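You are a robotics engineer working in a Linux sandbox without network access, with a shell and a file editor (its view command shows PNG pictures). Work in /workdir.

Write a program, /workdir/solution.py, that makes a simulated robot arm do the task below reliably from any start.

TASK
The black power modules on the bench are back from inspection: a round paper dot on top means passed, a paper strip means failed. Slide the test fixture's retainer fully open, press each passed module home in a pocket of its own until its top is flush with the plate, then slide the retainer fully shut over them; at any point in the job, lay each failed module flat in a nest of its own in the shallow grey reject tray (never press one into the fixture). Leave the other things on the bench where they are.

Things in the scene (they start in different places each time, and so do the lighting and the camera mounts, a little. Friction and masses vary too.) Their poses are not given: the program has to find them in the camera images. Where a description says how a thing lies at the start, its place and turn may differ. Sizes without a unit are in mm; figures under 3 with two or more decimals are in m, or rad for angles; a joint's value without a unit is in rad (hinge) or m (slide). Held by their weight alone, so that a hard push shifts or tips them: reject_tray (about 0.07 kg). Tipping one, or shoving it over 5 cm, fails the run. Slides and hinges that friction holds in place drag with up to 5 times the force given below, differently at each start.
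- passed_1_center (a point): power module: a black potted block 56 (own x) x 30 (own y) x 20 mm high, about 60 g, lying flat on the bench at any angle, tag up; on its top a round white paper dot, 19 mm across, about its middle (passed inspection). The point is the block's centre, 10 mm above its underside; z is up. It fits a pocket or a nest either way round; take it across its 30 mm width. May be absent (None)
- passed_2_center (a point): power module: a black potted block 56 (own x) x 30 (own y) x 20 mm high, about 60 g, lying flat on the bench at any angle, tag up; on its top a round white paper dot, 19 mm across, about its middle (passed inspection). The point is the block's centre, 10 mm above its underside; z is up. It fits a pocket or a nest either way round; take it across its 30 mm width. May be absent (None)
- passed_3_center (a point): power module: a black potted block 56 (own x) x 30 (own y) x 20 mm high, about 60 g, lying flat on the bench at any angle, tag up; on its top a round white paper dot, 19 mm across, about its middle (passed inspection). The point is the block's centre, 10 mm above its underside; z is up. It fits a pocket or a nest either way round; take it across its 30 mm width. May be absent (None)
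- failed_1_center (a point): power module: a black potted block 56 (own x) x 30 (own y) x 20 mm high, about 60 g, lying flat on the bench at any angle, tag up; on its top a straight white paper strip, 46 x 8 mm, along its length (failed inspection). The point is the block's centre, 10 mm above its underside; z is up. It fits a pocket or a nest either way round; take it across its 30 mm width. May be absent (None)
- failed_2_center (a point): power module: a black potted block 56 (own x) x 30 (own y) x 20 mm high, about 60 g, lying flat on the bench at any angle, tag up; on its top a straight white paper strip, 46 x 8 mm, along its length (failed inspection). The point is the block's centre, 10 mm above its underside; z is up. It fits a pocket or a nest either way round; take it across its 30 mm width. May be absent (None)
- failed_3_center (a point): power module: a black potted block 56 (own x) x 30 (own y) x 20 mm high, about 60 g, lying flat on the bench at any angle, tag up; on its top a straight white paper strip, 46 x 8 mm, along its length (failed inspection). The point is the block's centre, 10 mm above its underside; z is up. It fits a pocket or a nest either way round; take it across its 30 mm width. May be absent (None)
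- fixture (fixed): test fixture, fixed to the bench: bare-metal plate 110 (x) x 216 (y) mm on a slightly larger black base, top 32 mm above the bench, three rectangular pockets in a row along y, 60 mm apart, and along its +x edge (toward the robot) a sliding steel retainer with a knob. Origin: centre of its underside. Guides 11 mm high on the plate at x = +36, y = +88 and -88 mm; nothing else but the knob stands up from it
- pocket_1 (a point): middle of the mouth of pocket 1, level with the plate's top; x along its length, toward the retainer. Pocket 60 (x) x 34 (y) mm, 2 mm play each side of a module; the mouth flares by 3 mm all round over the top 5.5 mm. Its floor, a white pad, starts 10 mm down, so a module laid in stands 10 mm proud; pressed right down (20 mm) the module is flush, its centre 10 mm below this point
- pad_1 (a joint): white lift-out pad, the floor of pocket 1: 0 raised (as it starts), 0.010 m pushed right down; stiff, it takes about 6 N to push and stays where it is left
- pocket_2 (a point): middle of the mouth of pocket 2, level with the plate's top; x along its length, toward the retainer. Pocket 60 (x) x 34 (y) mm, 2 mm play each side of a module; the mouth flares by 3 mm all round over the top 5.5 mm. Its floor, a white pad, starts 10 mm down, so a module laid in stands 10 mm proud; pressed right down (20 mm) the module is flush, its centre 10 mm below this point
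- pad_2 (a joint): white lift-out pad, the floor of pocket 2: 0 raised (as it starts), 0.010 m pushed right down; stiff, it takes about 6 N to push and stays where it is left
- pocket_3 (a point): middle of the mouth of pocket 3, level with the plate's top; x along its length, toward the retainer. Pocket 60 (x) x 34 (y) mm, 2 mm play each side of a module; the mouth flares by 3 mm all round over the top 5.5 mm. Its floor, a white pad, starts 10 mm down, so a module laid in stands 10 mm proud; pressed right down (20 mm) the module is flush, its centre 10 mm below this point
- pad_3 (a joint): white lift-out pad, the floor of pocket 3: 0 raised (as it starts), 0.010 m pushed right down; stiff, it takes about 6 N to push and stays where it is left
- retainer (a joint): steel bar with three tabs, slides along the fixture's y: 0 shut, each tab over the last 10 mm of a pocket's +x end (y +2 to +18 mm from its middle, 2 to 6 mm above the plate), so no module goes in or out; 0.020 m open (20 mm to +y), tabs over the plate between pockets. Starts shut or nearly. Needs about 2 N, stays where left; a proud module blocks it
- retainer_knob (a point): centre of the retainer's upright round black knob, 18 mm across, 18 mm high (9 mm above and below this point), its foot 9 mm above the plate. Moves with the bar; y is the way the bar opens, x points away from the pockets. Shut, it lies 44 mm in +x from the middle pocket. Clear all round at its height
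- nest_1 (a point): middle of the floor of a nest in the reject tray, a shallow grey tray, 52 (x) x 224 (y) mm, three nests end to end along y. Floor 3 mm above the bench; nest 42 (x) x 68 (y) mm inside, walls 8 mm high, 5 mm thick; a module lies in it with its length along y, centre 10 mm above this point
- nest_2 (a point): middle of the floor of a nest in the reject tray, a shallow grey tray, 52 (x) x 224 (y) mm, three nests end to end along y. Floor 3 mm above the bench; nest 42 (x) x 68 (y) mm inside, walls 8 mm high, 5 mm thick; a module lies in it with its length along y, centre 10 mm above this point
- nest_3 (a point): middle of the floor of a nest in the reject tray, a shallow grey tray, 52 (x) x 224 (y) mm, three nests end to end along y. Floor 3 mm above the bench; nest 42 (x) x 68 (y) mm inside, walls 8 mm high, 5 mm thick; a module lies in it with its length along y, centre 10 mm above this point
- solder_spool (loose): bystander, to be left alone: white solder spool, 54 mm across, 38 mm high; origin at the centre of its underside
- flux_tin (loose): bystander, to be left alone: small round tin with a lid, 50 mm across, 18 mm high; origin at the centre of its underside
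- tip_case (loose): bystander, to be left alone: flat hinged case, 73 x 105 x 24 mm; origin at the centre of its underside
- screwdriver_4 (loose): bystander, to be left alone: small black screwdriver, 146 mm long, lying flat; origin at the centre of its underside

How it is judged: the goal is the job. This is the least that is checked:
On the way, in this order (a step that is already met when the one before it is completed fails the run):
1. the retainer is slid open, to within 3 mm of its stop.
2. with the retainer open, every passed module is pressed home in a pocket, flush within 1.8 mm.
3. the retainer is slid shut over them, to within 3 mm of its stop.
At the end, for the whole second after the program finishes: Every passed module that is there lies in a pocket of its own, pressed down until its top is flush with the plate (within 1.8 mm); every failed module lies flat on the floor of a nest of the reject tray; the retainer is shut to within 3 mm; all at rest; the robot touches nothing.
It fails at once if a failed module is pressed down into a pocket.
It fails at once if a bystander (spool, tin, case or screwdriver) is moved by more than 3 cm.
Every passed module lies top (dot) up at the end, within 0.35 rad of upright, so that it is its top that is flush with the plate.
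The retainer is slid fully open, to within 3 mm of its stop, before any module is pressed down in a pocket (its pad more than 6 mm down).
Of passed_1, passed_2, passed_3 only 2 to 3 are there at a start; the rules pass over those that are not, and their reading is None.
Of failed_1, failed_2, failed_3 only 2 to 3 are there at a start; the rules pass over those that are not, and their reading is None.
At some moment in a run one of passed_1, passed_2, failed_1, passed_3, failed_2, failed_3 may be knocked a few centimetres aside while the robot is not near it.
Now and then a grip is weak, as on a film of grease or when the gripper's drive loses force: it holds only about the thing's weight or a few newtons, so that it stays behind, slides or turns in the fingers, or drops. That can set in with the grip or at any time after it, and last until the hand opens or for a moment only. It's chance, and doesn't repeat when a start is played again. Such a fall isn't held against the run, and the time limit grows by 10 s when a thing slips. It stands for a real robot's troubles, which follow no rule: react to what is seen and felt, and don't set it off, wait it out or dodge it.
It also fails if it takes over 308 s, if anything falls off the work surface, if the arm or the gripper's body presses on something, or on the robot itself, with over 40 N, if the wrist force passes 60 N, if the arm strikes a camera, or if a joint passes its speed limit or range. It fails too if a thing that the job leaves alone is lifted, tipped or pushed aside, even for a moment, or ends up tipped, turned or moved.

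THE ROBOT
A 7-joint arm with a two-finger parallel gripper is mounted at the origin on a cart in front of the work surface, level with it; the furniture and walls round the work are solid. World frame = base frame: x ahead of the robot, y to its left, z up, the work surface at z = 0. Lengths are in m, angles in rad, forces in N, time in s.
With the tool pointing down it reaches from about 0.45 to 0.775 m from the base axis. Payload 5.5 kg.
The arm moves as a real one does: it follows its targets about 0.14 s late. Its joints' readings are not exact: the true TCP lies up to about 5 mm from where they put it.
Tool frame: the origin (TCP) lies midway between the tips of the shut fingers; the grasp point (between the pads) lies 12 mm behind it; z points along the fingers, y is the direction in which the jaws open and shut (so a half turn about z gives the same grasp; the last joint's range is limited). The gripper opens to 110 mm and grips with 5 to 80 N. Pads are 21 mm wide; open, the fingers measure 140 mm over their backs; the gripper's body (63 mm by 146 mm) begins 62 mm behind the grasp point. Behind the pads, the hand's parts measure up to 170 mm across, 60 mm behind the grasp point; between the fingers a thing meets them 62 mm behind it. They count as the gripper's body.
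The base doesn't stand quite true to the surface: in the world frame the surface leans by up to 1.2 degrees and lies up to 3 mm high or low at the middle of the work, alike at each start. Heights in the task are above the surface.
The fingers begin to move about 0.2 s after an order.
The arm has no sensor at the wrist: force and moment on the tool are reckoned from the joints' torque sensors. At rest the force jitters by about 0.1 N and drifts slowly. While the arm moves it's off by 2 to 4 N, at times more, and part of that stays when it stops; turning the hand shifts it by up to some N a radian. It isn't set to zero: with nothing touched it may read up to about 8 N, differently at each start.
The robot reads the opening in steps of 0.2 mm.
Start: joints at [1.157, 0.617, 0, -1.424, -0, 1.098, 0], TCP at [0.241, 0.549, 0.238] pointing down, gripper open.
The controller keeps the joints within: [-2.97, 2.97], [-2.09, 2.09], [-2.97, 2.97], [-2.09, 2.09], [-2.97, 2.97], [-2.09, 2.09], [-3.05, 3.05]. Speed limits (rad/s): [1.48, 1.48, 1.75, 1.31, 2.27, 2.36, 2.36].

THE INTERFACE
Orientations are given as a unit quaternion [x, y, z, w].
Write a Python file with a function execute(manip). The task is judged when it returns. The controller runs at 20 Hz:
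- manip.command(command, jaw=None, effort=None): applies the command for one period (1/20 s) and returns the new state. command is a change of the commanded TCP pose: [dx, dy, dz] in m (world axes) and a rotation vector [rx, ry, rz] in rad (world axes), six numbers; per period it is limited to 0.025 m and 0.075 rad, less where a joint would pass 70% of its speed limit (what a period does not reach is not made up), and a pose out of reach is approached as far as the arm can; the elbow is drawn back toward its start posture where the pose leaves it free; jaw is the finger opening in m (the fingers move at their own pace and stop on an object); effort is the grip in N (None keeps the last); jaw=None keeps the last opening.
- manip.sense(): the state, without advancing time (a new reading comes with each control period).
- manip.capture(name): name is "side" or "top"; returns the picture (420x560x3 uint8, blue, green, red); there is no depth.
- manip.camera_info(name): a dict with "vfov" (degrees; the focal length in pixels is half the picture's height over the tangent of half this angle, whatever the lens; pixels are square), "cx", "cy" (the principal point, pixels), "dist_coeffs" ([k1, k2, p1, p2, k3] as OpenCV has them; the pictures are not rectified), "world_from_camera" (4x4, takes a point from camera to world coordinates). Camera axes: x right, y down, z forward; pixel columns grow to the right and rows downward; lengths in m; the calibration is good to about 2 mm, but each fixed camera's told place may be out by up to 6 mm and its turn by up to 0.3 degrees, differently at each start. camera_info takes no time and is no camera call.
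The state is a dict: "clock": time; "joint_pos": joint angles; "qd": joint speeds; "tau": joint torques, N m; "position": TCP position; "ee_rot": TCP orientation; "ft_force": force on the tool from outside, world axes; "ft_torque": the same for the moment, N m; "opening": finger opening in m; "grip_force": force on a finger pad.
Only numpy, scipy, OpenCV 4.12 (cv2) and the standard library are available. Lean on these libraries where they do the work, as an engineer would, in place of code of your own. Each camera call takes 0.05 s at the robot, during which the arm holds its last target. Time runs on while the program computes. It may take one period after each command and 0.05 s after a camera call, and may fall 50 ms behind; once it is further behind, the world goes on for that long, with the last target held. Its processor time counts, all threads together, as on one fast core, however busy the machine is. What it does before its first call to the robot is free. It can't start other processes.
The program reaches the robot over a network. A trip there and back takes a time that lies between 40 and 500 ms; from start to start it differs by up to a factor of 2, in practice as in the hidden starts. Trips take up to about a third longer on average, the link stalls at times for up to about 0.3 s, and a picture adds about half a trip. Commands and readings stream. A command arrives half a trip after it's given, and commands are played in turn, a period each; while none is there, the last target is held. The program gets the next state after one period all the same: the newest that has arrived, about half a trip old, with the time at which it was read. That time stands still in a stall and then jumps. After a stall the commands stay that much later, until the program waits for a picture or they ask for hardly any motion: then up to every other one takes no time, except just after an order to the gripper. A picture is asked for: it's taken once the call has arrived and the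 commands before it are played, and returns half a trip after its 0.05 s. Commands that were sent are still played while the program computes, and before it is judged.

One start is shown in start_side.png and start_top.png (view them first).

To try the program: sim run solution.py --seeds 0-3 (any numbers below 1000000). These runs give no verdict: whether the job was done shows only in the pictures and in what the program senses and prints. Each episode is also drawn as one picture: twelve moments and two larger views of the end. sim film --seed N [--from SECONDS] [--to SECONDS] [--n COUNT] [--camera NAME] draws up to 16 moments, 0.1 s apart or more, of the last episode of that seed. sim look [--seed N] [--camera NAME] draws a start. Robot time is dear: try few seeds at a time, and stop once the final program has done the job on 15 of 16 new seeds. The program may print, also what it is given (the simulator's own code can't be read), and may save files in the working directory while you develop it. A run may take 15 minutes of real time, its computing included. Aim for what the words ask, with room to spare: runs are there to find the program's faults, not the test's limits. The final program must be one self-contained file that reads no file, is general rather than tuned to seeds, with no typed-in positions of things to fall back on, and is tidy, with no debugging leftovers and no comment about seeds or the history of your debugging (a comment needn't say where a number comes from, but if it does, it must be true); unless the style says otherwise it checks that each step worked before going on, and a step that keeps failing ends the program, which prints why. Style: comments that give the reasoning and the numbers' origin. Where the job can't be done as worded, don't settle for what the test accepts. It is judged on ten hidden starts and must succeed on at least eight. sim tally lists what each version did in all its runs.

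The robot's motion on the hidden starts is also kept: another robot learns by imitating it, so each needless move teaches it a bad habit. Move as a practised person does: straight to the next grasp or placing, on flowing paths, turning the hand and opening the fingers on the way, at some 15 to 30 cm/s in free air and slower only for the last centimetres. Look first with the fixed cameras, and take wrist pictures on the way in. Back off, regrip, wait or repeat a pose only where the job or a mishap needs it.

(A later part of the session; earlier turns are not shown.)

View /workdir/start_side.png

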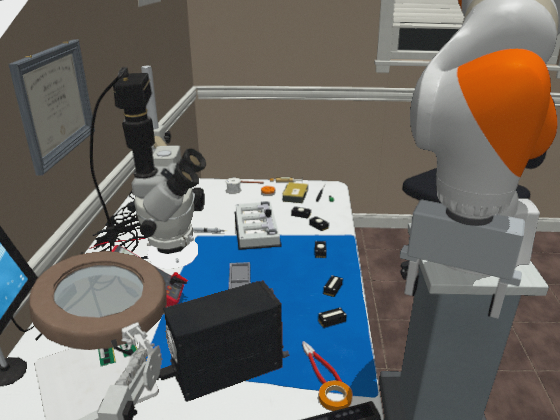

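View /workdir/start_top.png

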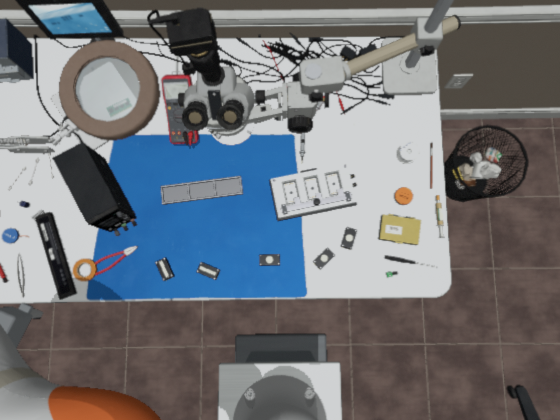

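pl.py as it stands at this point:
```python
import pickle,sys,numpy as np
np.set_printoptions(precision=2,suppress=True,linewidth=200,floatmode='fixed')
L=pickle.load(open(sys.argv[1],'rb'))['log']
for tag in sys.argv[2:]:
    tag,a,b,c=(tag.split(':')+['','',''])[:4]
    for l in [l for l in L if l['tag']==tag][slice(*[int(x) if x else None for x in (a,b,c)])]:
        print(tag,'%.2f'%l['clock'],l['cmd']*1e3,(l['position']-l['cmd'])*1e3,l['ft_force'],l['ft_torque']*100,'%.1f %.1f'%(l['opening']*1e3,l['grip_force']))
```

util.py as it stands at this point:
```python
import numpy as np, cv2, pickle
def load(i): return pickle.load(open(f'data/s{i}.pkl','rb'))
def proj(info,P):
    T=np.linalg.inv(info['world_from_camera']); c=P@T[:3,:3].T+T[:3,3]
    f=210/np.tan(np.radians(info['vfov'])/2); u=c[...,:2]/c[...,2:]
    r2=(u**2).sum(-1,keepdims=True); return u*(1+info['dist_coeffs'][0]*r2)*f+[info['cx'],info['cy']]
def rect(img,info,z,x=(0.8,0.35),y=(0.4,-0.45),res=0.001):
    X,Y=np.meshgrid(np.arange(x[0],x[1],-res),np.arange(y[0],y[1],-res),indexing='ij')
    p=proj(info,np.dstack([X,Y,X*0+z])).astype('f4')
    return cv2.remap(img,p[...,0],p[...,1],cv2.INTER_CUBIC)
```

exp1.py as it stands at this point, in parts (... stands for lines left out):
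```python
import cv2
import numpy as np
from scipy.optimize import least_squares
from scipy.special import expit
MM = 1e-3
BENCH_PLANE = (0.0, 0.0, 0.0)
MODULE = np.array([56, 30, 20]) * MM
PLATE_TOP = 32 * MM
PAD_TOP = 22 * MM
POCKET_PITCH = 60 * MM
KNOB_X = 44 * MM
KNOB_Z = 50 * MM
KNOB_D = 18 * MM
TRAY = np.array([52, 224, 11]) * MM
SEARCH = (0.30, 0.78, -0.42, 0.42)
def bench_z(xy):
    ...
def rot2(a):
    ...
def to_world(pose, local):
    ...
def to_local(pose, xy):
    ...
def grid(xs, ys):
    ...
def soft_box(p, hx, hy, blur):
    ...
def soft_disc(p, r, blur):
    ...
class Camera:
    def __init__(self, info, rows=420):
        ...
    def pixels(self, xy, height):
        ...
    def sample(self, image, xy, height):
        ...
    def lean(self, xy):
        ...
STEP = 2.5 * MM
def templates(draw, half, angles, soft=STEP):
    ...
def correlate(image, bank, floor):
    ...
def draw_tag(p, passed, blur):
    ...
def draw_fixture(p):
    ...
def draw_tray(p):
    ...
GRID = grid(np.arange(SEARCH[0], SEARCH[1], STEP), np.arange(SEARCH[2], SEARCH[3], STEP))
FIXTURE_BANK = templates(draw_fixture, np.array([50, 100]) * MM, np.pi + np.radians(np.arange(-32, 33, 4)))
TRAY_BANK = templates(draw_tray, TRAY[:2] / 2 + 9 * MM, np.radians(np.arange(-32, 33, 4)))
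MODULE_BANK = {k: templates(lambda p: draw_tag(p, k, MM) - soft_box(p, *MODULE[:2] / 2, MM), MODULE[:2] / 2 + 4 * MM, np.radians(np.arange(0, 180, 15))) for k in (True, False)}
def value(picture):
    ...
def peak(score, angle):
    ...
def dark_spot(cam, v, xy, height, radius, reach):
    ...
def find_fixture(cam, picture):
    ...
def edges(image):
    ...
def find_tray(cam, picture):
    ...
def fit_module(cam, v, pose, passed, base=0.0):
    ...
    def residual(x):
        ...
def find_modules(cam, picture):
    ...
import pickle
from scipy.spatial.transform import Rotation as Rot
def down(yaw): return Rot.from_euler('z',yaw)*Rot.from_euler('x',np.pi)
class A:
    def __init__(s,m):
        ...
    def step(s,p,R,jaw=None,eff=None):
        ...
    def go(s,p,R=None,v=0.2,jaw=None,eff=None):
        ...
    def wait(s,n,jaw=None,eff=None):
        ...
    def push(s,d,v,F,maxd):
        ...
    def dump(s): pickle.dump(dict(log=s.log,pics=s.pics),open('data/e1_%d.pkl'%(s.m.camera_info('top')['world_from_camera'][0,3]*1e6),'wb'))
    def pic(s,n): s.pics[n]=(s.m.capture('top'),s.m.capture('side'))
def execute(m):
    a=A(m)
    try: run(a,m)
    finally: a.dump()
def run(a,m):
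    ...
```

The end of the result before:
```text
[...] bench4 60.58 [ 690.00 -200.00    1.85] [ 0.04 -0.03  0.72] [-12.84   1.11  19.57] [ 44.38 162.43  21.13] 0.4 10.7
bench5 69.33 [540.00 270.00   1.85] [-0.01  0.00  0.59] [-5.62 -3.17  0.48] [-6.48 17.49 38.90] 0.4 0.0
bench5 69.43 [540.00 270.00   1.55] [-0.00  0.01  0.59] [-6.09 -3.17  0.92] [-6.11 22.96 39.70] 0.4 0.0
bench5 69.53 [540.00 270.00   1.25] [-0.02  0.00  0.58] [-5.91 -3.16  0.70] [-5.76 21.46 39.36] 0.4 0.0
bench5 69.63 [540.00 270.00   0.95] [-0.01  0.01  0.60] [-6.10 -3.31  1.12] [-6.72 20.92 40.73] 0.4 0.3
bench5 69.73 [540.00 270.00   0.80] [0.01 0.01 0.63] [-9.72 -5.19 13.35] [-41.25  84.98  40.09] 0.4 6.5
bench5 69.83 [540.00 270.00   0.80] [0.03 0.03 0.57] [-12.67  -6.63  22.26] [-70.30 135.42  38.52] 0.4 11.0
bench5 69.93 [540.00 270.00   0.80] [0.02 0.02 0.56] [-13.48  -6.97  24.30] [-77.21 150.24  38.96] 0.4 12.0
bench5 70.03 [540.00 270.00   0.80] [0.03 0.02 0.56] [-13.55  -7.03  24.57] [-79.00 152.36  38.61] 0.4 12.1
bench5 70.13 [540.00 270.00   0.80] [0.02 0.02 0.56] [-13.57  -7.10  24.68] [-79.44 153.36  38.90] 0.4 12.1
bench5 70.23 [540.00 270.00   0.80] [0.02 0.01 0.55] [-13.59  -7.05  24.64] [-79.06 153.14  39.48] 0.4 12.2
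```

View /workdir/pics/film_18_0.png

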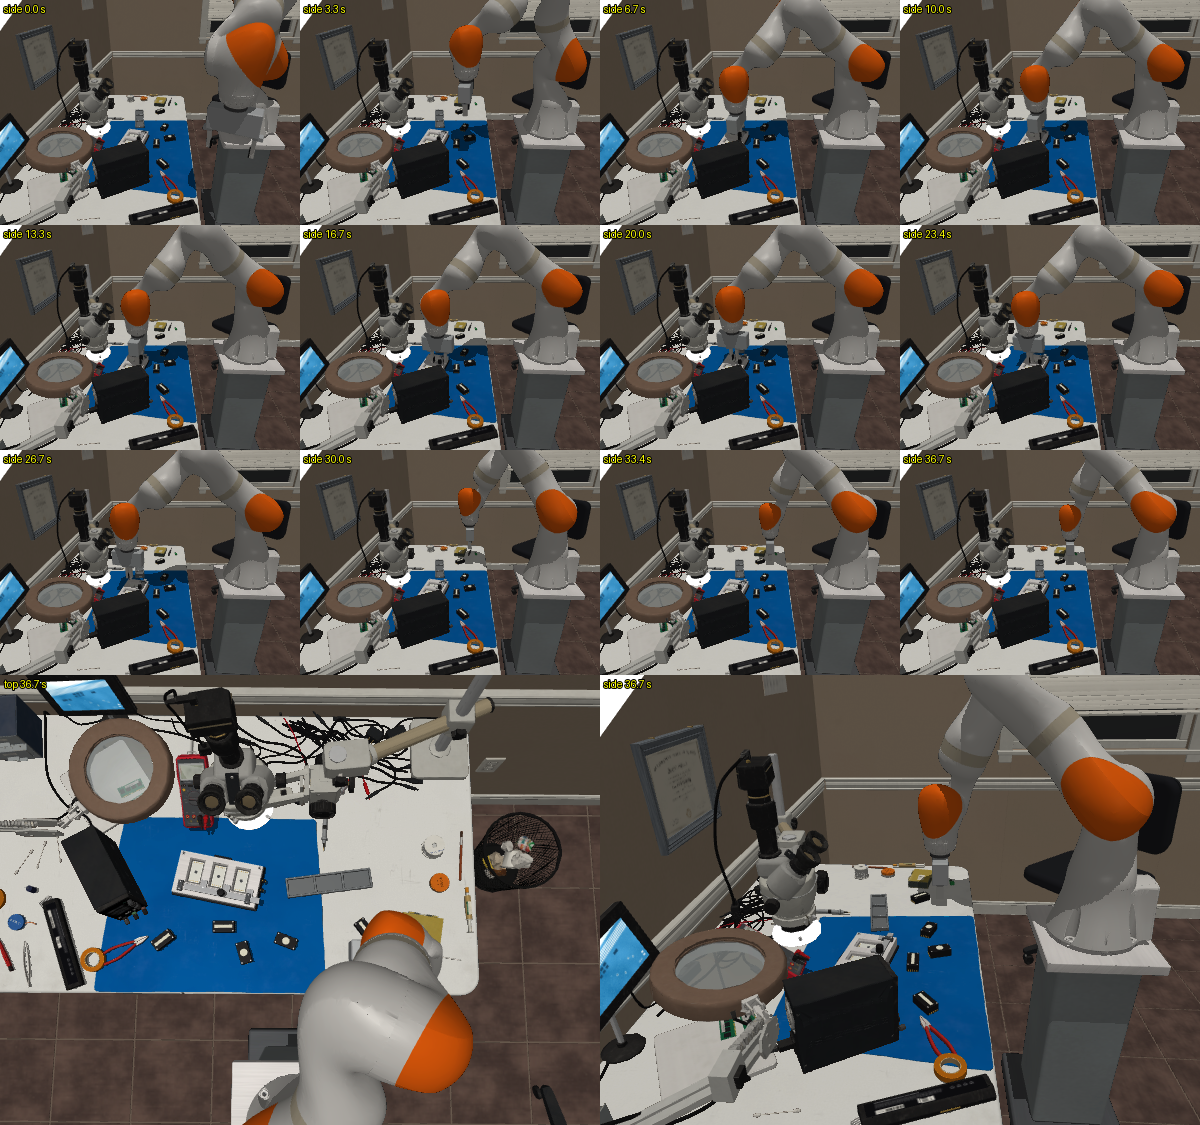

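```bash
cd /workdir; python3 - <<'E'
s=open('exp1.py').read()
s=s[:s.index("def execute")]
s+='''
def mean(a,n):
    a.wait(n); L=a.log[-n:]
    return {k:np.mean([l[k] for l in L],0) for k in ('position','ft_force','ft_torque','opening')}
def touch(a,F=4,lead=0.0005):
    f0=a.s['ft_force'][2]
    while a.s['ft_force'][2]-f0<F and a.s['grip_force']<1.5:
        p=a.p.copy(); p[2]=max(p[2]-0.0002,a.s['position'][2]-lead); a.step(p,a.R)
    a.wait(4); return a.s['position'][2]
def execute(m):
    np.set_printoptions(precision=2,suppress=True)
    a=A(m); cam=Camera(m.camera_info('top')); im=m.capture('top')
    fx,_,_,_,kn,_=find_fixture(cam,im); print('fx',fx,kn*1e3)
    k=to_world(fx,[KNOB_X,kn[1]]); R=down(fx[2]); ex,ey=np.r_[rot2(fx[2])[:,0],0],np.r_[rot2(fx[2])[:,1],0]
    a.tag='go';a.go([.45,.2,.2],R,jaw=0.05,v=.35); a.go([*k,0.1],v=.35); a.go([*k,0.048],v=0.08); a.wait(5)
    a.tag='close';a.wait(10,0.0,10)
    a.tag='slide'
    for i in range(50):
        a.step(a.p+ey*0.001,R)
        if a.s['opening']>0.020 and (a.s['ft_force']-a.log[-i-12]['ft_force'])@ey<-8 or (a.s['ft_force']-a.log[-i-12]['ft_force'])@ey<-30: break
    a.wait(8); A1=mean(a,5)
    a.tag='release';a.wait(8,0.05); A0=mean(a,5)
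    F=A1['ft_force']-A0['ft_force']; M=A1['ft_torque']-A0['ft_torque']; h=A1['opening']/2
    rx=(M[2]-h*(F@ex))/(F@ey); loc=to_local(fx,A1['position'])
    print('Y: F',F@ex,F@ey,F[2],'M',M,'open',h*2e3,'ex(torque) %.2f ey %.2f'%((loc[0]+rx-KNOB_X)*1e3,(loc[1]-h+.00875-.02)*1e3))
    kk=to_world(fx,[loc[0]+rx,loc[1]-h+.00875]); a.pic('knob')
    for sg in (1,):
        a.tag='turn';a.go(np.r_[kk,.048]+ex*.004*sg,down(fx[2]+np.pi/2)); a.wait(6); A0=mean(a,5)
        a.tag='close2';a.wait(10,0.0,10); A1=mean(a,5)
        F=A1['ft_force']-A0['ft_force']; M=A1['ft_torque']-A0['ft_torque']; h=A1['opening']/2; loc=to_local(fx,A1['position']); s_=np.sign(F@ex)
        ry=(s_*h*(F@ey)-M[2])/(F@ex)
        print('X: F',F@ex,F@ey,F[2],'M',M,'open',h*2e3,'ex %.2f ey(torque) %.2f'%((loc[0]+s_*(h-.00875)-KNOB_X)*1e3,(loc[1]+ry-.02)*1e3))
        e=np.array([loc[0]+s_*(h-.00875)-KNOB_X,to_local(fx,kk)[1]-.02])
        a.tag='release2';a.wait(8,0.05)
    a.go(a.p+[0,0,.03]); a.tag='plate'
    q=to_world(fx,e+[-.01,0.03]); a.go([*q,0.07],R,jaw=0.0,eff=30);a.go([*q,0.041],v=.08); a.wait(5); zp=touch(a); print('plate',q*1e3,zp*1e3-32); a.go(a.p+[0,0,.01])
    q=to_world(fx,e); a.go([*q,zp+.005]); a.go([*q,zp-.006],v=.05); a.wait(5); a.tag='pad'
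    while a.p[2]>zp-.0185: a.step(a.p-[0,0,.0005],R)
    a.wait(10); a.tag='pad2'; f=a.s['ft_force'][2]
    while a.s['ft_force'][2]<min(f+25,42) and a.p[2]>zp-.024: a.step(a.p-[0,0,.00005],R)
    a.wait(6); print('pad end',(a.s['position'][2]-zp)*1e3,a.s['ft_force'])
    a.tag='move'; a.go(a.p+[0,0,.07]); a.dump()
    ms=[x[3] for x in find_modules(cam,im) if x[4]>.85]; tr=find_tray(cam,im)[0]
    for j,q0 in enumerate([(.68,-.04),(.43,-.17),(.42,.25)]):
        c=[np.array(q0)+[dx,dy] for dx in (0,.02,-.02,.04) for dy in (0,.03,-.03,.06,-.06)]
        c=[q for q in c if all(np.linalg.norm(q-x[:2])>.06 for x in ms) and np.any(abs(to_local(fx,q))>[.095,.15]) and np.any(abs(to_local(tr,q))>[.06,.145])]
        if not c: continue
        q=c[0]; a.tag='move'; a.go([*q,.09],down(np.pi),v=.3); a.go([*q,zp-.032+.005+.02*(q[0]-fx[0])+.005*(q[1]-fx[1])]); a.tag='bench%d'%j; a.wait(6); print('bench',q*1e3,touch(a,lead=.00035)*1e3); a.tag='move';a.go(a.p+[0,0,.09])
'''
open('exp2.py','w').write(s)
E
sim run exp2.py --seeds 0-3; python3 pl.py data/e1_333479.pkl slide:::2 pad:::2 pad2:::4
```

```text
seed 0: stopped at 26.30 s: the arm or the gripper's body pressed on something with over 40 N (gripper body/arm wrist3 on microscope_c18) (26.3 s, 1.27 s of it while the program computed)
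  peaks (forces smoothed over 0.04 s; joint_speed as a share of its limit): {'wrist_N': 44.73, 'joint_speed': 0.6}
  printed:
    fx [0.62 0.2  2.95] [44.59  4.71]
    Y: F -4.054966109503334 -20.094693229442008 -8.856269378618471 M [ 3.57 -1.52 -0.07] open 29.329 ex(torque) 0.47 ey 2.22
    X: F -11.809450612305227 -1.2701569108492115 -7.054794779135074 M [-0.22 -2.28  0.  ] open 17.724 ex 3.47 ey(torque) 1.38
    plate [620.29 170.95] 3.0490008268130424
    pad end -20.316910920085384 [-5.08 -9.33 39.25]
seed 1: ran (55.59 s, 1.31 s of it while the program computed)
  peaks (forces smoothed over 0.04 s; joint_speed as a share of its limit): {'wrist_N': 45.12, 'joint_speed': 0.63}
  printed:
    fx [ 0.58 -0.15 -2.96] [45.43  2.28]
    Y: F 2.2211508643471483 -19.932105276514754 12.770936905913533 M [3.97 1.15 0.08] open 28.907000000000007 ex(torque) -2.43 ey 10.03
    X: F -19.380601922545587 0.546010585620827 -14.273233480391262 M [ 0.65 -3.74 -0.05] open 22.366 ex -2.40 ey(torque) 7.64
    plate [ 598.53 -183.16] 2.621996936078496
    pad end -20.66747250594289 [-15.86  -0.6   43.99]
    bench [680. -40.] 4.386625063729728
    bench [ 430. -170.] -3.3744470160282023
    bench [420. 250.] -1.313823507195909
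seed 2: ran (43.88 s, 1.39 s of it while the program computed)
  peaks (forces smoothed over 0.04 s; joint_speed as a share of its limit): {'wrist_N': 40.66, 'joint_speed': 0.47}
  printed:
    fx [0.58 0.11 2.98] [44.33  4.11]
    Y: F -1.1873175992902951 -20.003412373479513 -6.407877765866031 M [ 3.74 -0.93 -0.08] open 29.6666 ex(torque) 3.15 ey 3.56
    X: F -19.895897130829333 0.4308376581476417 -14.025131079050391 M [-0.67 -3.78  0.01] open 20.5092 ex 4.18 ey(torque) 4.41
    plate [581.75  79.61] 2.1199238936417117
    pad end -20.37390081904778 [-11.75  -5.62  37.93]
    bench [680. -40.] 4.412267972925788
    bench [440. 310.] -0.6794338093314024
seed 3: ran (55.48 s, 1.42 s of it while the program computed)
  peaks (forces smoothed over 0.04 s; joint_speed as a share of its limit): {'wrist_N': 46.21, 'joint_speed': 0.54}
  printed:
    fx [ 0.54 -0.17 -3.11] [44. -0.]
    Y: F 1.470589885022192 -19.74849098871049 8.05891267374662 M [4.04 0.36 0.03] open 29.329 ex(torque) -0.25 ey -3.42
    X: F -19.75430280850266 -0.042522606782967765 -14.201062664211356 M [ 0.16 -3.78 -0.01] open 21.311 ex 0.27 ey(torque) -3.85
    plate [ 552.02 -200.21] 1.6009571444284063
    pad end -20.577860371650722 [-9.96  2.78 46.25]
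    bench [680. -40.] 4.391009506269159
    bench [ 430. -230.] -3.2146695643963956
    bench [420. 250.] -1.318308400245178
seed 0 drawn, picture: /workdir/pics/film_22_0.png
seed 1 drawn, picture: /workdir/pics/film_22_1.png
seed 2 drawn, picture: /workdir/pics/film_22_2.png
seed 3 drawn, picture: /workdir/pics/film_22_3.png
4 run
slide 5.51 [ 536.46 -157.10   48.00] [ 0.13 -0.55  0.09] [  0.22 -22.61  -5.92] [-382.43  -55.25   23.34] 27.9 10.0
slide 5.62 [ 536.82 -159.07   48.00] [-0.22  1.41  0.09] [ -0.01 -22.35  -5.69] [-381.30  -52.69   23.37] 27.9 10.0
slide 5.72 [ 537.18 -161.04   48.00] [-0.45  2.52  0.10] [ -0.67 -22.56  -5.39] [-384.99  -44.33   23.04] 26.2 10.0
slide 5.82 [ 537.54 -163.01   48.00] [-0.50  2.73  0.11] [ -0.51 -23.02  -5.09] [-388.01  -45.82   25.30] 22.6 10.0
slide 5.92 [ 537.90 -164.98   48.00] [-0.50  2.78  0.11] [ -1.26 -22.33  -4.76] [-387.85  -42.72   19.00] 18.8 10.0
slide 6.02 [ 538.26 -166.94   48.00] [-0.69  3.72  0.06] [-4.92 -2.22  1.58] [ 3.75 15.96 25.15] 17.5 10.0
slide 6.12 [ 538.61 -168.91   48.00] [-0.81  4.51  0.04] [-6.24  0.11  3.88] [46.46 41.41 24.77] 17.5 10.0
slide 6.22 [ 538.97 -170.88   48.00] [-0.82  4.54  0.05] [-7.19  0.32  4.08] [46.11 46.31 21.92] 17.5 10.0
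slide 6.32 [ 539.33 -172.85   48.00] [-0.83  4.53  0.05] [-8.00  0.98  3.96] [47.14 48.46 16.50] 17.5 10.0
slide 6.42 [ 539.69 -174.81   48.00] [-0.83  4.53  0.06] [-8.34  0.71  4.43] [45.56 51.51 18.73] 17.5 10.0
slide 6.52 [ 540.05 -176.78   48.00] [-0.83  4.52  0.07] [-7.21  0.34  4.58] [44.39 49.12 21.47] 17.5 10.0
slide 6.62 [ 540.40 -178.75   48.00] [-0.86  4.52  0.06] [-6.61  0.88  4.81] [44.03 48.62 16.29] 17.5 10.0
slide 6.72 [ 540.76 -180.72   48.00] [-0.85  4.49  0.08] [-6.88  1.00  5.44] [44.49 55.71 14.94] 17.5 10.0
slide 6.82 [ 541.12 -182.68   48.00] [-0.87  4.49  0.08] [-6.45  1.31  5.86] [45.05 57.36 11.90] 17.5 10.0
slide 6.92 [ 541.48 -184.65   48.00] [-0.87  4.49  0.09] [-6.36  1.34  5.89] [44.69 56.19 10.40] 17.5 10.0
slide 7.02 [ 541.84 -186.62   48.00] [-0.86  4.49  0.11] [-5.39  0.92  6.85] [42.97 62.57 12.99] 17.5 10.0
slide 7.12 [ 542.19 -188.59   48.00] [-0.99  5.11  0.06] [-7.75 15.83 10.30] [349.07  97.26  23.81] 17.7 10.0
slide 7.22 [ 542.55 -190.56   48.00] [-1.08  5.86  0.00] [-9.13 17.19 12.30] [386.99 122.41  28.10] 20.3 10.0
slide 7.31 [ 542.55 -190.56   48.00] [-0.75  4.06  0.02] [-9.87 17.12 12.59] [389.33 125.30  28.24] 23.8 10.0
slide 7.42 [ 542.55 -190.56   48.00] [-0.43  2.19  0.01] [-9.92 16.21 12.72] [387.75 124.65  32.97] 27.6 10.0
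slide 7.52 [ 542.55 -190.56   48.00] [-0.33  1.65  0.01] [-10.42  16.81  12.87] [390.96 128.18  31.96] 28.7 10.0
slide 7.62 [ 542.55 -190.56   48.00] [-0.30  1.55  0.02] [-10.48  16.93  12.79] [391.95 127.90  31.24] 28.9 10.0
slide 7.72 [ 542.55 -190.56   48.00] [-0.30  1.52  0.02] [-10.36  16.86  12.93] [391.94 128.58  31.58] 28.9 10.0
slide 7.82 [ 542.55 -190.56   48.00] [-0.31  1.52  0.02] [-10.32  16.84  12.95] [391.84 128.49  31.19] 28.9 10.0
pad 20.16 [ 583.33 -155.43   28.12] [-0.03  0.01  0.69] [-4.38 -3.65 -1.42] [-9.74  1.13 35.44] 0.4 0.0
pad 20.26 [ 583.33 -155.43   27.12] [-0.01 -0.00  1.53] [-4.58 -3.90 -1.26] [-10.09   1.40  36.82] 0.4 0.0
pad 20.36 [ 583.33 -155.43   26.12] [ 0.04 -0.01  2.07] [-4.78 -3.54 -1.61] [-10.58  -2.23  33.51] 0.4 0.0
pad 20.46 [ 583.33 -155.43   25.12] [0.00 0.01 2.17] [-4.11 -3.75 -1.77] [-10.39  -4.89  34.20] 0.4 0.0
pad 20.56 [ 583.33 -155.43   24.12] [0.01 0.01 2.21] [-3.78 -4.01 -1.13] [-10.25   0.35  36.74] 0.4 0.0
pad 20.66 [ 583.33 -155.43   23.12] [ 0.02 -0.01  2.22] [-3.62 -4.94 -0.71] [-12.78   4.24  43.36] 0.4 0.0
pad 20.76 [ 583.33 -155.43   22.12] [0.01 0.00 2.22] [-4.53 -5.07  0.93] [-13.44  10.59  46.69] 0.4 0.6
pad 20.86 [ 583.33 -155.43   21.12] [ 0.04 -0.02  2.47] [-8.08 -4.00 11.42] [ 6.46 70.89 45.46] 0.4 6.0
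pad 20.96 [ 583.33 -155.43   20.12] [0.08 0.00 2.51] [-7.80 -3.67 11.53] [ 7.48 69.07 42.88] 0.4 6.0
pad 21.06 [ 583.33 -155.43   19.12] [ 0.08 -0.00  2.51] [-7.50 -4.15 11.82] [ 5.93 67.07 46.68] 0.4 6.0
pad 21.16 [ 583.33 -155.43   18.12] [ 0.10 -0.00  2.52] [-6.83 -4.16 11.28] [ 5.66 59.48 46.64] 0.4 6.0
pad 21.26 [ 583.33 -155.43   17.12] [ 0.12 -0.01  2.53] [-6.53 -3.77 11.23] [ 7.57 54.40 43.10] 0.4 6.0
pad 21.36 [ 583.33 -155.43   16.12] [0.14 0.00 2.53] [-6.67 -3.71 11.49] [ 7.12 54.52 43.68] 0.4 6.0
pad 21.46 [ 583.33 -155.43   16.12] [ 0.14 -0.01  1.52] [-6.61 -3.26 11.90] [ 9.88 54.09 39.24] 0.4 6.0
pad 21.56 [ 583.33 -155.43   16.12] [ 0.16 -0.02  0.67] [-5.70 -3.13 11.82] [ 8.59 47.32 37.36] 0.4 5.9
pad 21.66 [ 583.33 -155.43   16.12] [ 0.17 -0.01  0.39] [-5.94 -3.23 11.96] [ 7.41 48.80 38.66] 0.4 5.9
pad 21.76 [ 583.33 -155.43   16.12] [ 0.17 -0.02  0.34] [-5.99 -3.17 11.93] [ 8.09 50.01 38.65] 0.4 5.9
pad 21.86 [ 583.33 -155.43   16.12] [ 0.17 -0.03  0.33] [-5.99 -3.13 11.97] [ 8.23 50.78 37.47] 0.4 5.9
pad2 21.91 [ 583.33 -155.43   16.07] [ 0.18 -0.01  0.38] [-5.99 -3.21 11.87] [ 7.97 51.20 37.10] 0.4 5.9
pad2 22.11 [ 583.33 -155.43   15.87] [ 0.18 -0.02  0.54] [-5.98 -3.20 11.97] [ 8.11 50.82 37.82] 0.4 5.9
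pad2 22.31 [ 583.33 -155.43   15.67] [ 0.19 -0.02  0.56] [-5.91 -3.33 12.00] [ 6.68 50.15 38.41] 0.4 5.9
pad2 22.51 [ 583.33 -155.43   15.47] [ 0.19 -0.02  0.55] [-5.94 -3.28 12.22] [ 6.37 51.47 38.13] 0.4 5.9
pad2 22.71 [ 583.33 -155.43   15.27] [ 0.19 -0.03  0.56] [-5.92 -2.99 12.21] [ 6.54 50.72 35.28] 0.4 5.9
pad2 22.91 [ 583.33 -155.43   15.07] [ 0.20 -0.03  0.57] [-5.69 -2.94 12.39] [ 7.13 51.72 34.64] 0.4 5.9
pad2 23.11 [ 583.33 -155.43   14.87] [ 0.20 -0.03  0.56] [-5.89 -2.66 12.69] [ 7.94 53.23 32.41] 0.4 5.9
pad2 23.31 [ 583.33 -155.43   14.67] [ 0.20 -0.04  0.56] [-5.67 -2.79 12.66] [ 6.78 51.98 32.62] 0.4 5.9
pad2 23.51 [ 583.33 -155.43   14.47] [ 0.19 -0.04  0.56] [-5.65 -2.65 12.71] [ 6.44 51.82 31.45] 0.4 5.9
pad2 23.71 [ 583.33 -155.43   14.27] [ 0.20 -0.06  0.56] [-5.43 -2.80 12.57] [ 1.82 50.45 30.54] 0.4 5.9
pad2 23.91 [ 583.33 -155.43   14.07] [ 0.19 -0.08  0.56] [-5.48 -3.25 12.45] [-5.68 51.68 30.39] 0.4 5.9
pad2 24.11 [ 583.33 -155.43   13.87] [ 0.20 -0.12  0.57] [-5.63 -3.49 12.33] [-10.09  50.40  31.99] 0.4 5.9
pad2 24.31 [ 583.33 -155.43   13.67] [ 0.19 -0.12  0.56] [-5.76 -3.36 12.48] [-9.08 51.53 29.99] 0.4 5.9
pad2 24.51 [ 583.33 -155.43   13.47] [ 0.21 -0.11  0.69] [-7.86 -2.73 19.20] [ 0.86 90.18 29.99] 0.4 9.3
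pad2 24.71 [ 583.33 -155.43   13.27] [ 0.24 -0.13  0.85] [-9.88 -2.22 25.42] [ 12.69 125.95  30.02] 0.4 12.4
pad2 24.91 [ 583.33 -155.43   13.07] [ 0.24 -0.13  0.98] [-11.86  -1.79  31.68] [ 22.76 163.80  30.70] 0.4 15.5
pad2 25.11 [ 583.33 -155.43   12.87] [ 0.24 -0.12  1.12] [-13.83  -1.18  38.04] [ 33.58 201.45  30.15] 0.4 18.7
pad2 25.31 [ 583.33 -155.43   12.87] [ 0.27 -0.12  1.09] [-15.61  -0.66  43.64] [ 43.77 236.77  30.22] 0.4 21.4
```

```bash
cd /workdir; sim film --seed 0 --from 25.4 --to 26.3 --n 4 --camera side; python3 - <<'E'
from util import *
import pickle
d=load(0)
cv2.imwrite('z.png',np.hstack([cv2.resize(d['top'][0][20:170,150:330],None,fx=5,fy=5,interpolation=cv2.INTER_CUBIC),cv2.resize(d['side'][0][120:270,110:290],None,fx=5,fy=5,interpolation=cv2.INTER_CUBIC)]))
L=pickle.load(open('data/e1_333625.pkl','rb'))['log'];print(L[-1])
E
```

View /workdir/pics/film_22_0.png

View /workdir/z.png

```text
picture: /workdir/pics/part_0_0.png
{'clock': 24.5417, 'joint_pos': array([ 0.3189279 ,  1.02457458, -0.00301261, -1.3068201 ,  0.00356279,
        0.81076677,  0.51131011]), 'qd': array([ 0.00098955, -0.15487061,  0.00137467, -0.03444082, -0.00085734,
        0.12960533,  0.00086704]), 'tau': array([  2.78117611, -86.66517899,   1.5907543 ,  18.99159674,
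         0.52916169,   2.3040228 ,   0.34591437]), 'position': array([0.61615763, 0.20223285, 0.01893376]), 'ee_rot': array([ 9.80438172e-02,  9.95182059e-01, -1.10058091e-04, -2.59456742e-04]), 'ft_force': array([ 6.56935218, -2.49690652, -6.11227646]), 'ft_torque': array([-0.26105556, -1.21871965,  0.34595739]), 'grip_force': 0.0, 'opening': 0.000422, 'cmd': array([0.61633296, 0.20232776, 0.083499  ]), 'tag': 'move'}
```

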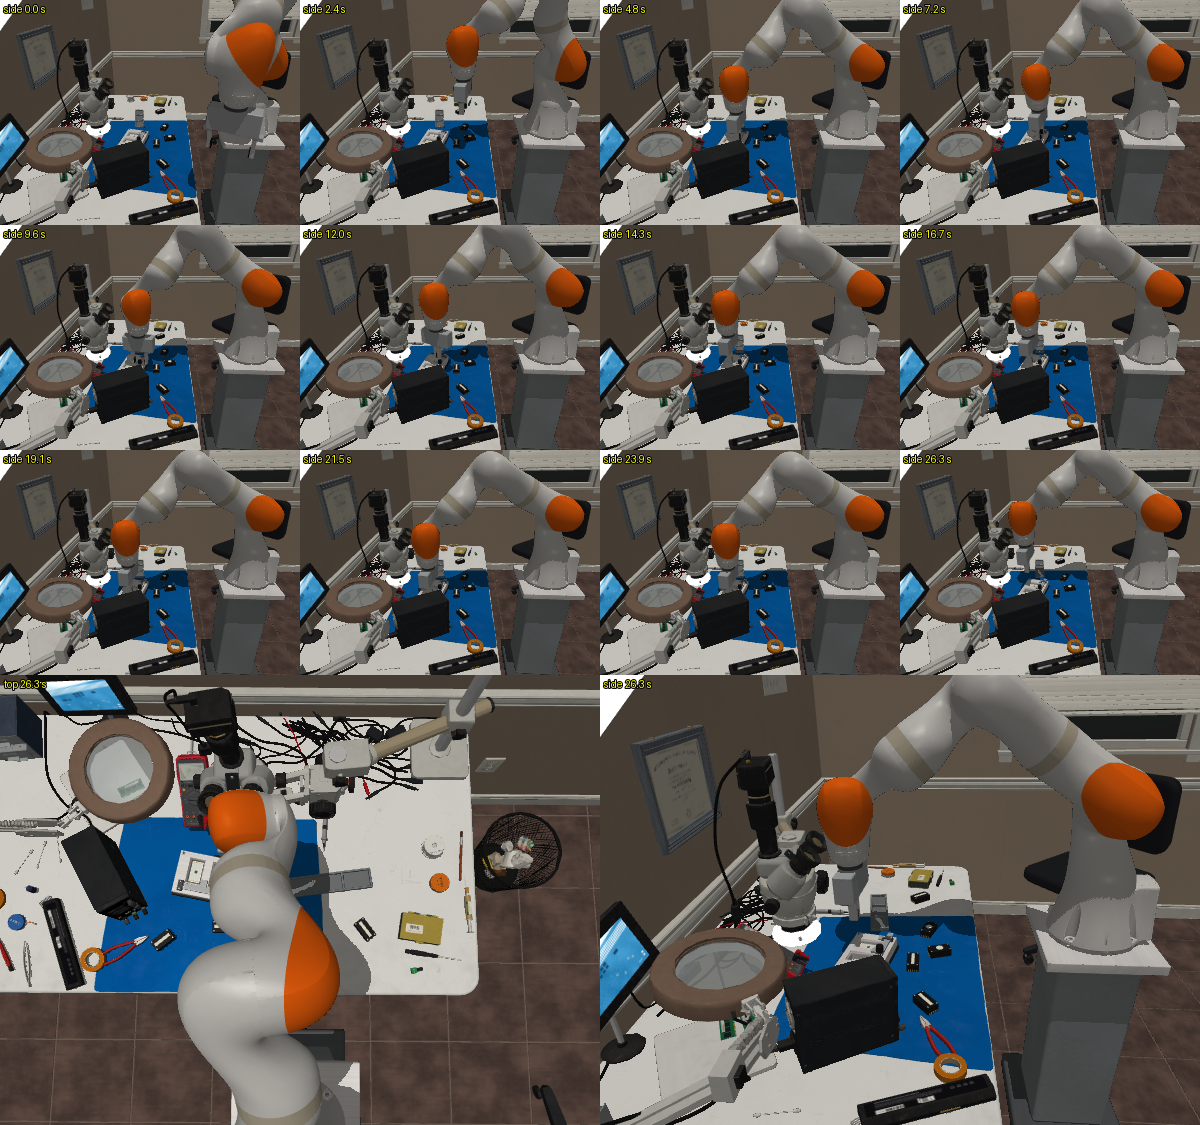

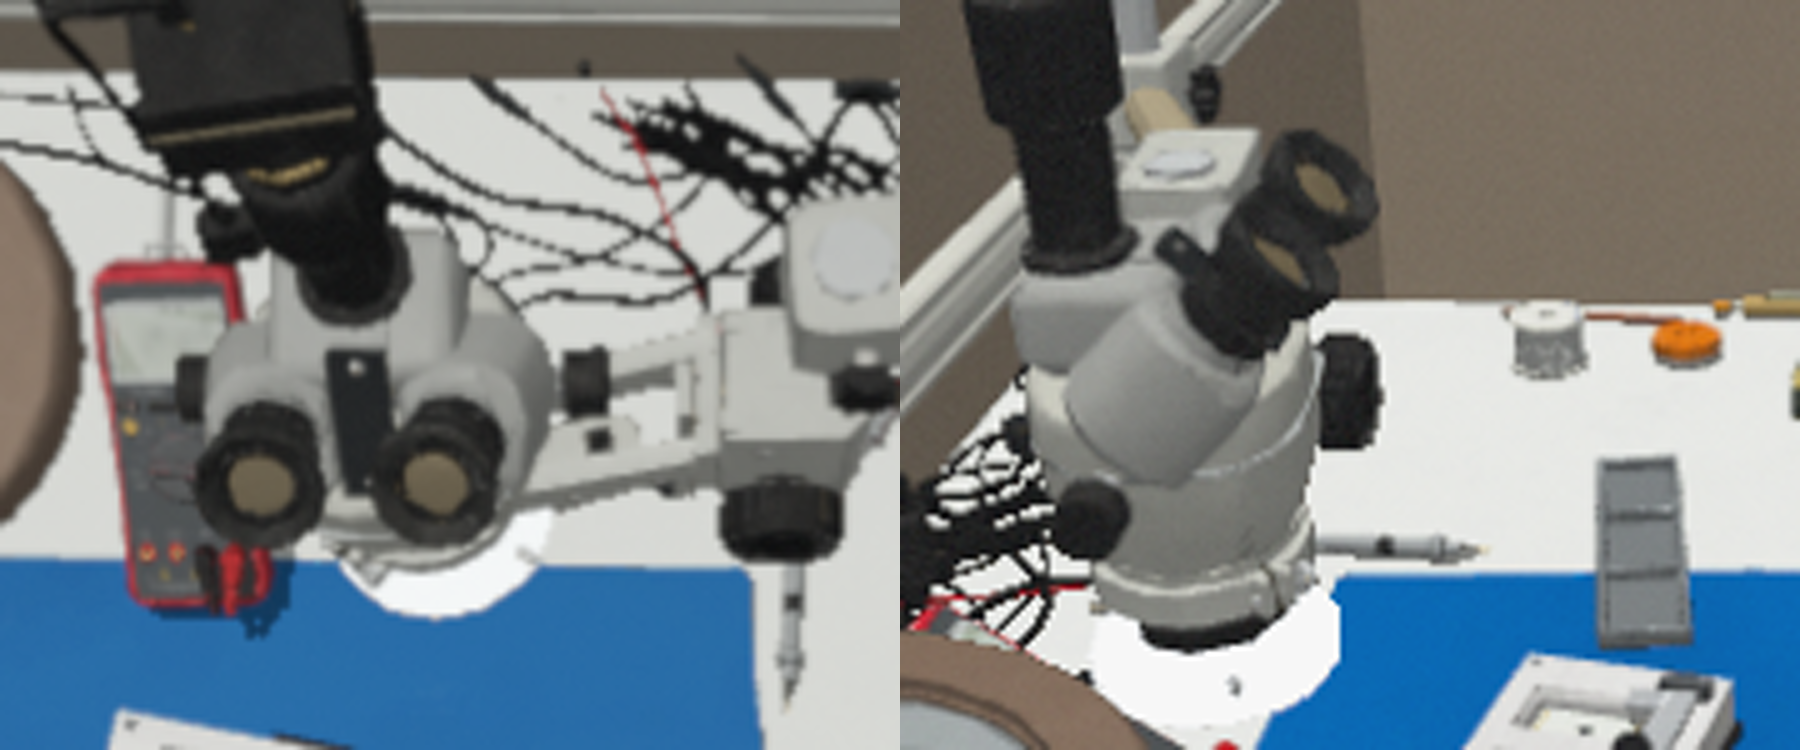

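```bash
cd /workdir; python3 - <<'E'
from util import *
from scipy.optimize import least_squares
d=load(0)
def tri(a,b):
    r=least_squares(lambda P:np.r_[proj(d['top_i'],P)-a,proj(d['side_i'],P)-b],[.7,.1,.1]);return r.x.round(3),r.fun.round(1)
print('eye1',tri((201.6,117),(185.6,171.6)));print('eye2',tri((236.6,116),(193.8,157)))
print('eye1 rim',tri((201.6,128.6),(197,176)));print('eye2 rim',tri((237.6,128),(205,161)))
print('focus',tri((306,131),(205,199)));print('ring',tri((237,143),(197.5,246)));print('body',tri((237,133),(192,235)))
print('box',tri((128,207),(277,307)),tri((97,225),(277,307)),tri((128,207),(264,279)))
E
```

View /workdir/pics/part_0_0.png

```text
eye1 (array([0.721, 0.182, 0.282]), array([ 0.2,  1.6, -1.6, -0.4]))
eye2 (array([0.722, 0.102, 0.287]), array([ 0.2,  1.7, -1.7, -0.5]))
eye1 rim (array([0.697, 0.183, 0.272]), array([ 0.2,  1.9, -1.8, -0.5]))
eye2 rim (array([0.697, 0.101, 0.276]), array([ 0.2,  1.9, -1.9, -0.5]))
focus (array([ 0.75 , -0.063,  0.1  ]), array([ 0.2,  1.4, -1.4, -0.4]))
ring (array([0.732, 0.123, 0.055]), array([ 0.1,  1. , -0.9, -0.2]))
body (array([0.746, 0.12 , 0.086]), array([ 0.3,  2.3, -2.1, -0.5]))
box (array([0.521, 0.399, 0.085]), array([ 0.1, 11.6, -8.7, -1.2])) (array([0.497, 0.46 , 0.131]), array([-0. ,  0.1, -0.1, -0. ])) (array([0.533, 0.383, 0.138]), array([ 0.1,  3.4, -2.6, -0.4]))
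```

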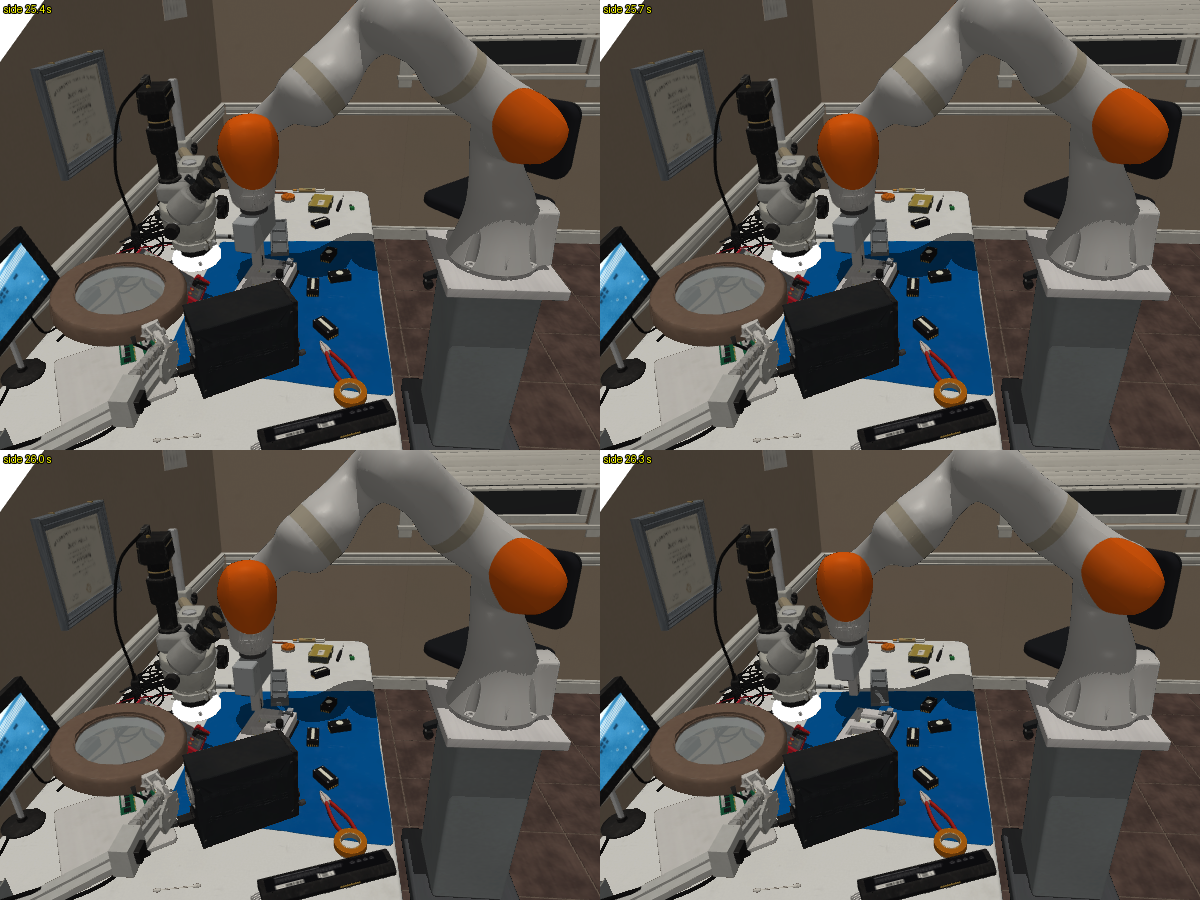

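```bash
cd /workdir; python3 - <<'E'
from util import *
import pickle,glob
d=load(4)
a=rect(d['top'][0],d['top_i'],0.135,(.75,.35),(.6,.2),0.0005)
for i in range(0,800,100): cv2.line(a,(i,0),(i,800),(0,255,0),1); cv2.line(a,(0,i),(800,i),(0,255,0),1)
p=pickle.load(open('data/e1_334589.pkl','rb'))['pics']['knob'][1]
b=cv2.resize(load(7)['side'][0][160:360,370:560],(760,800),interpolation=cv2.INTER_CUBIC)
cv2.imwrite('z.png',np.hstack([a[:800],b]))
E
```

View /workdir/z.png

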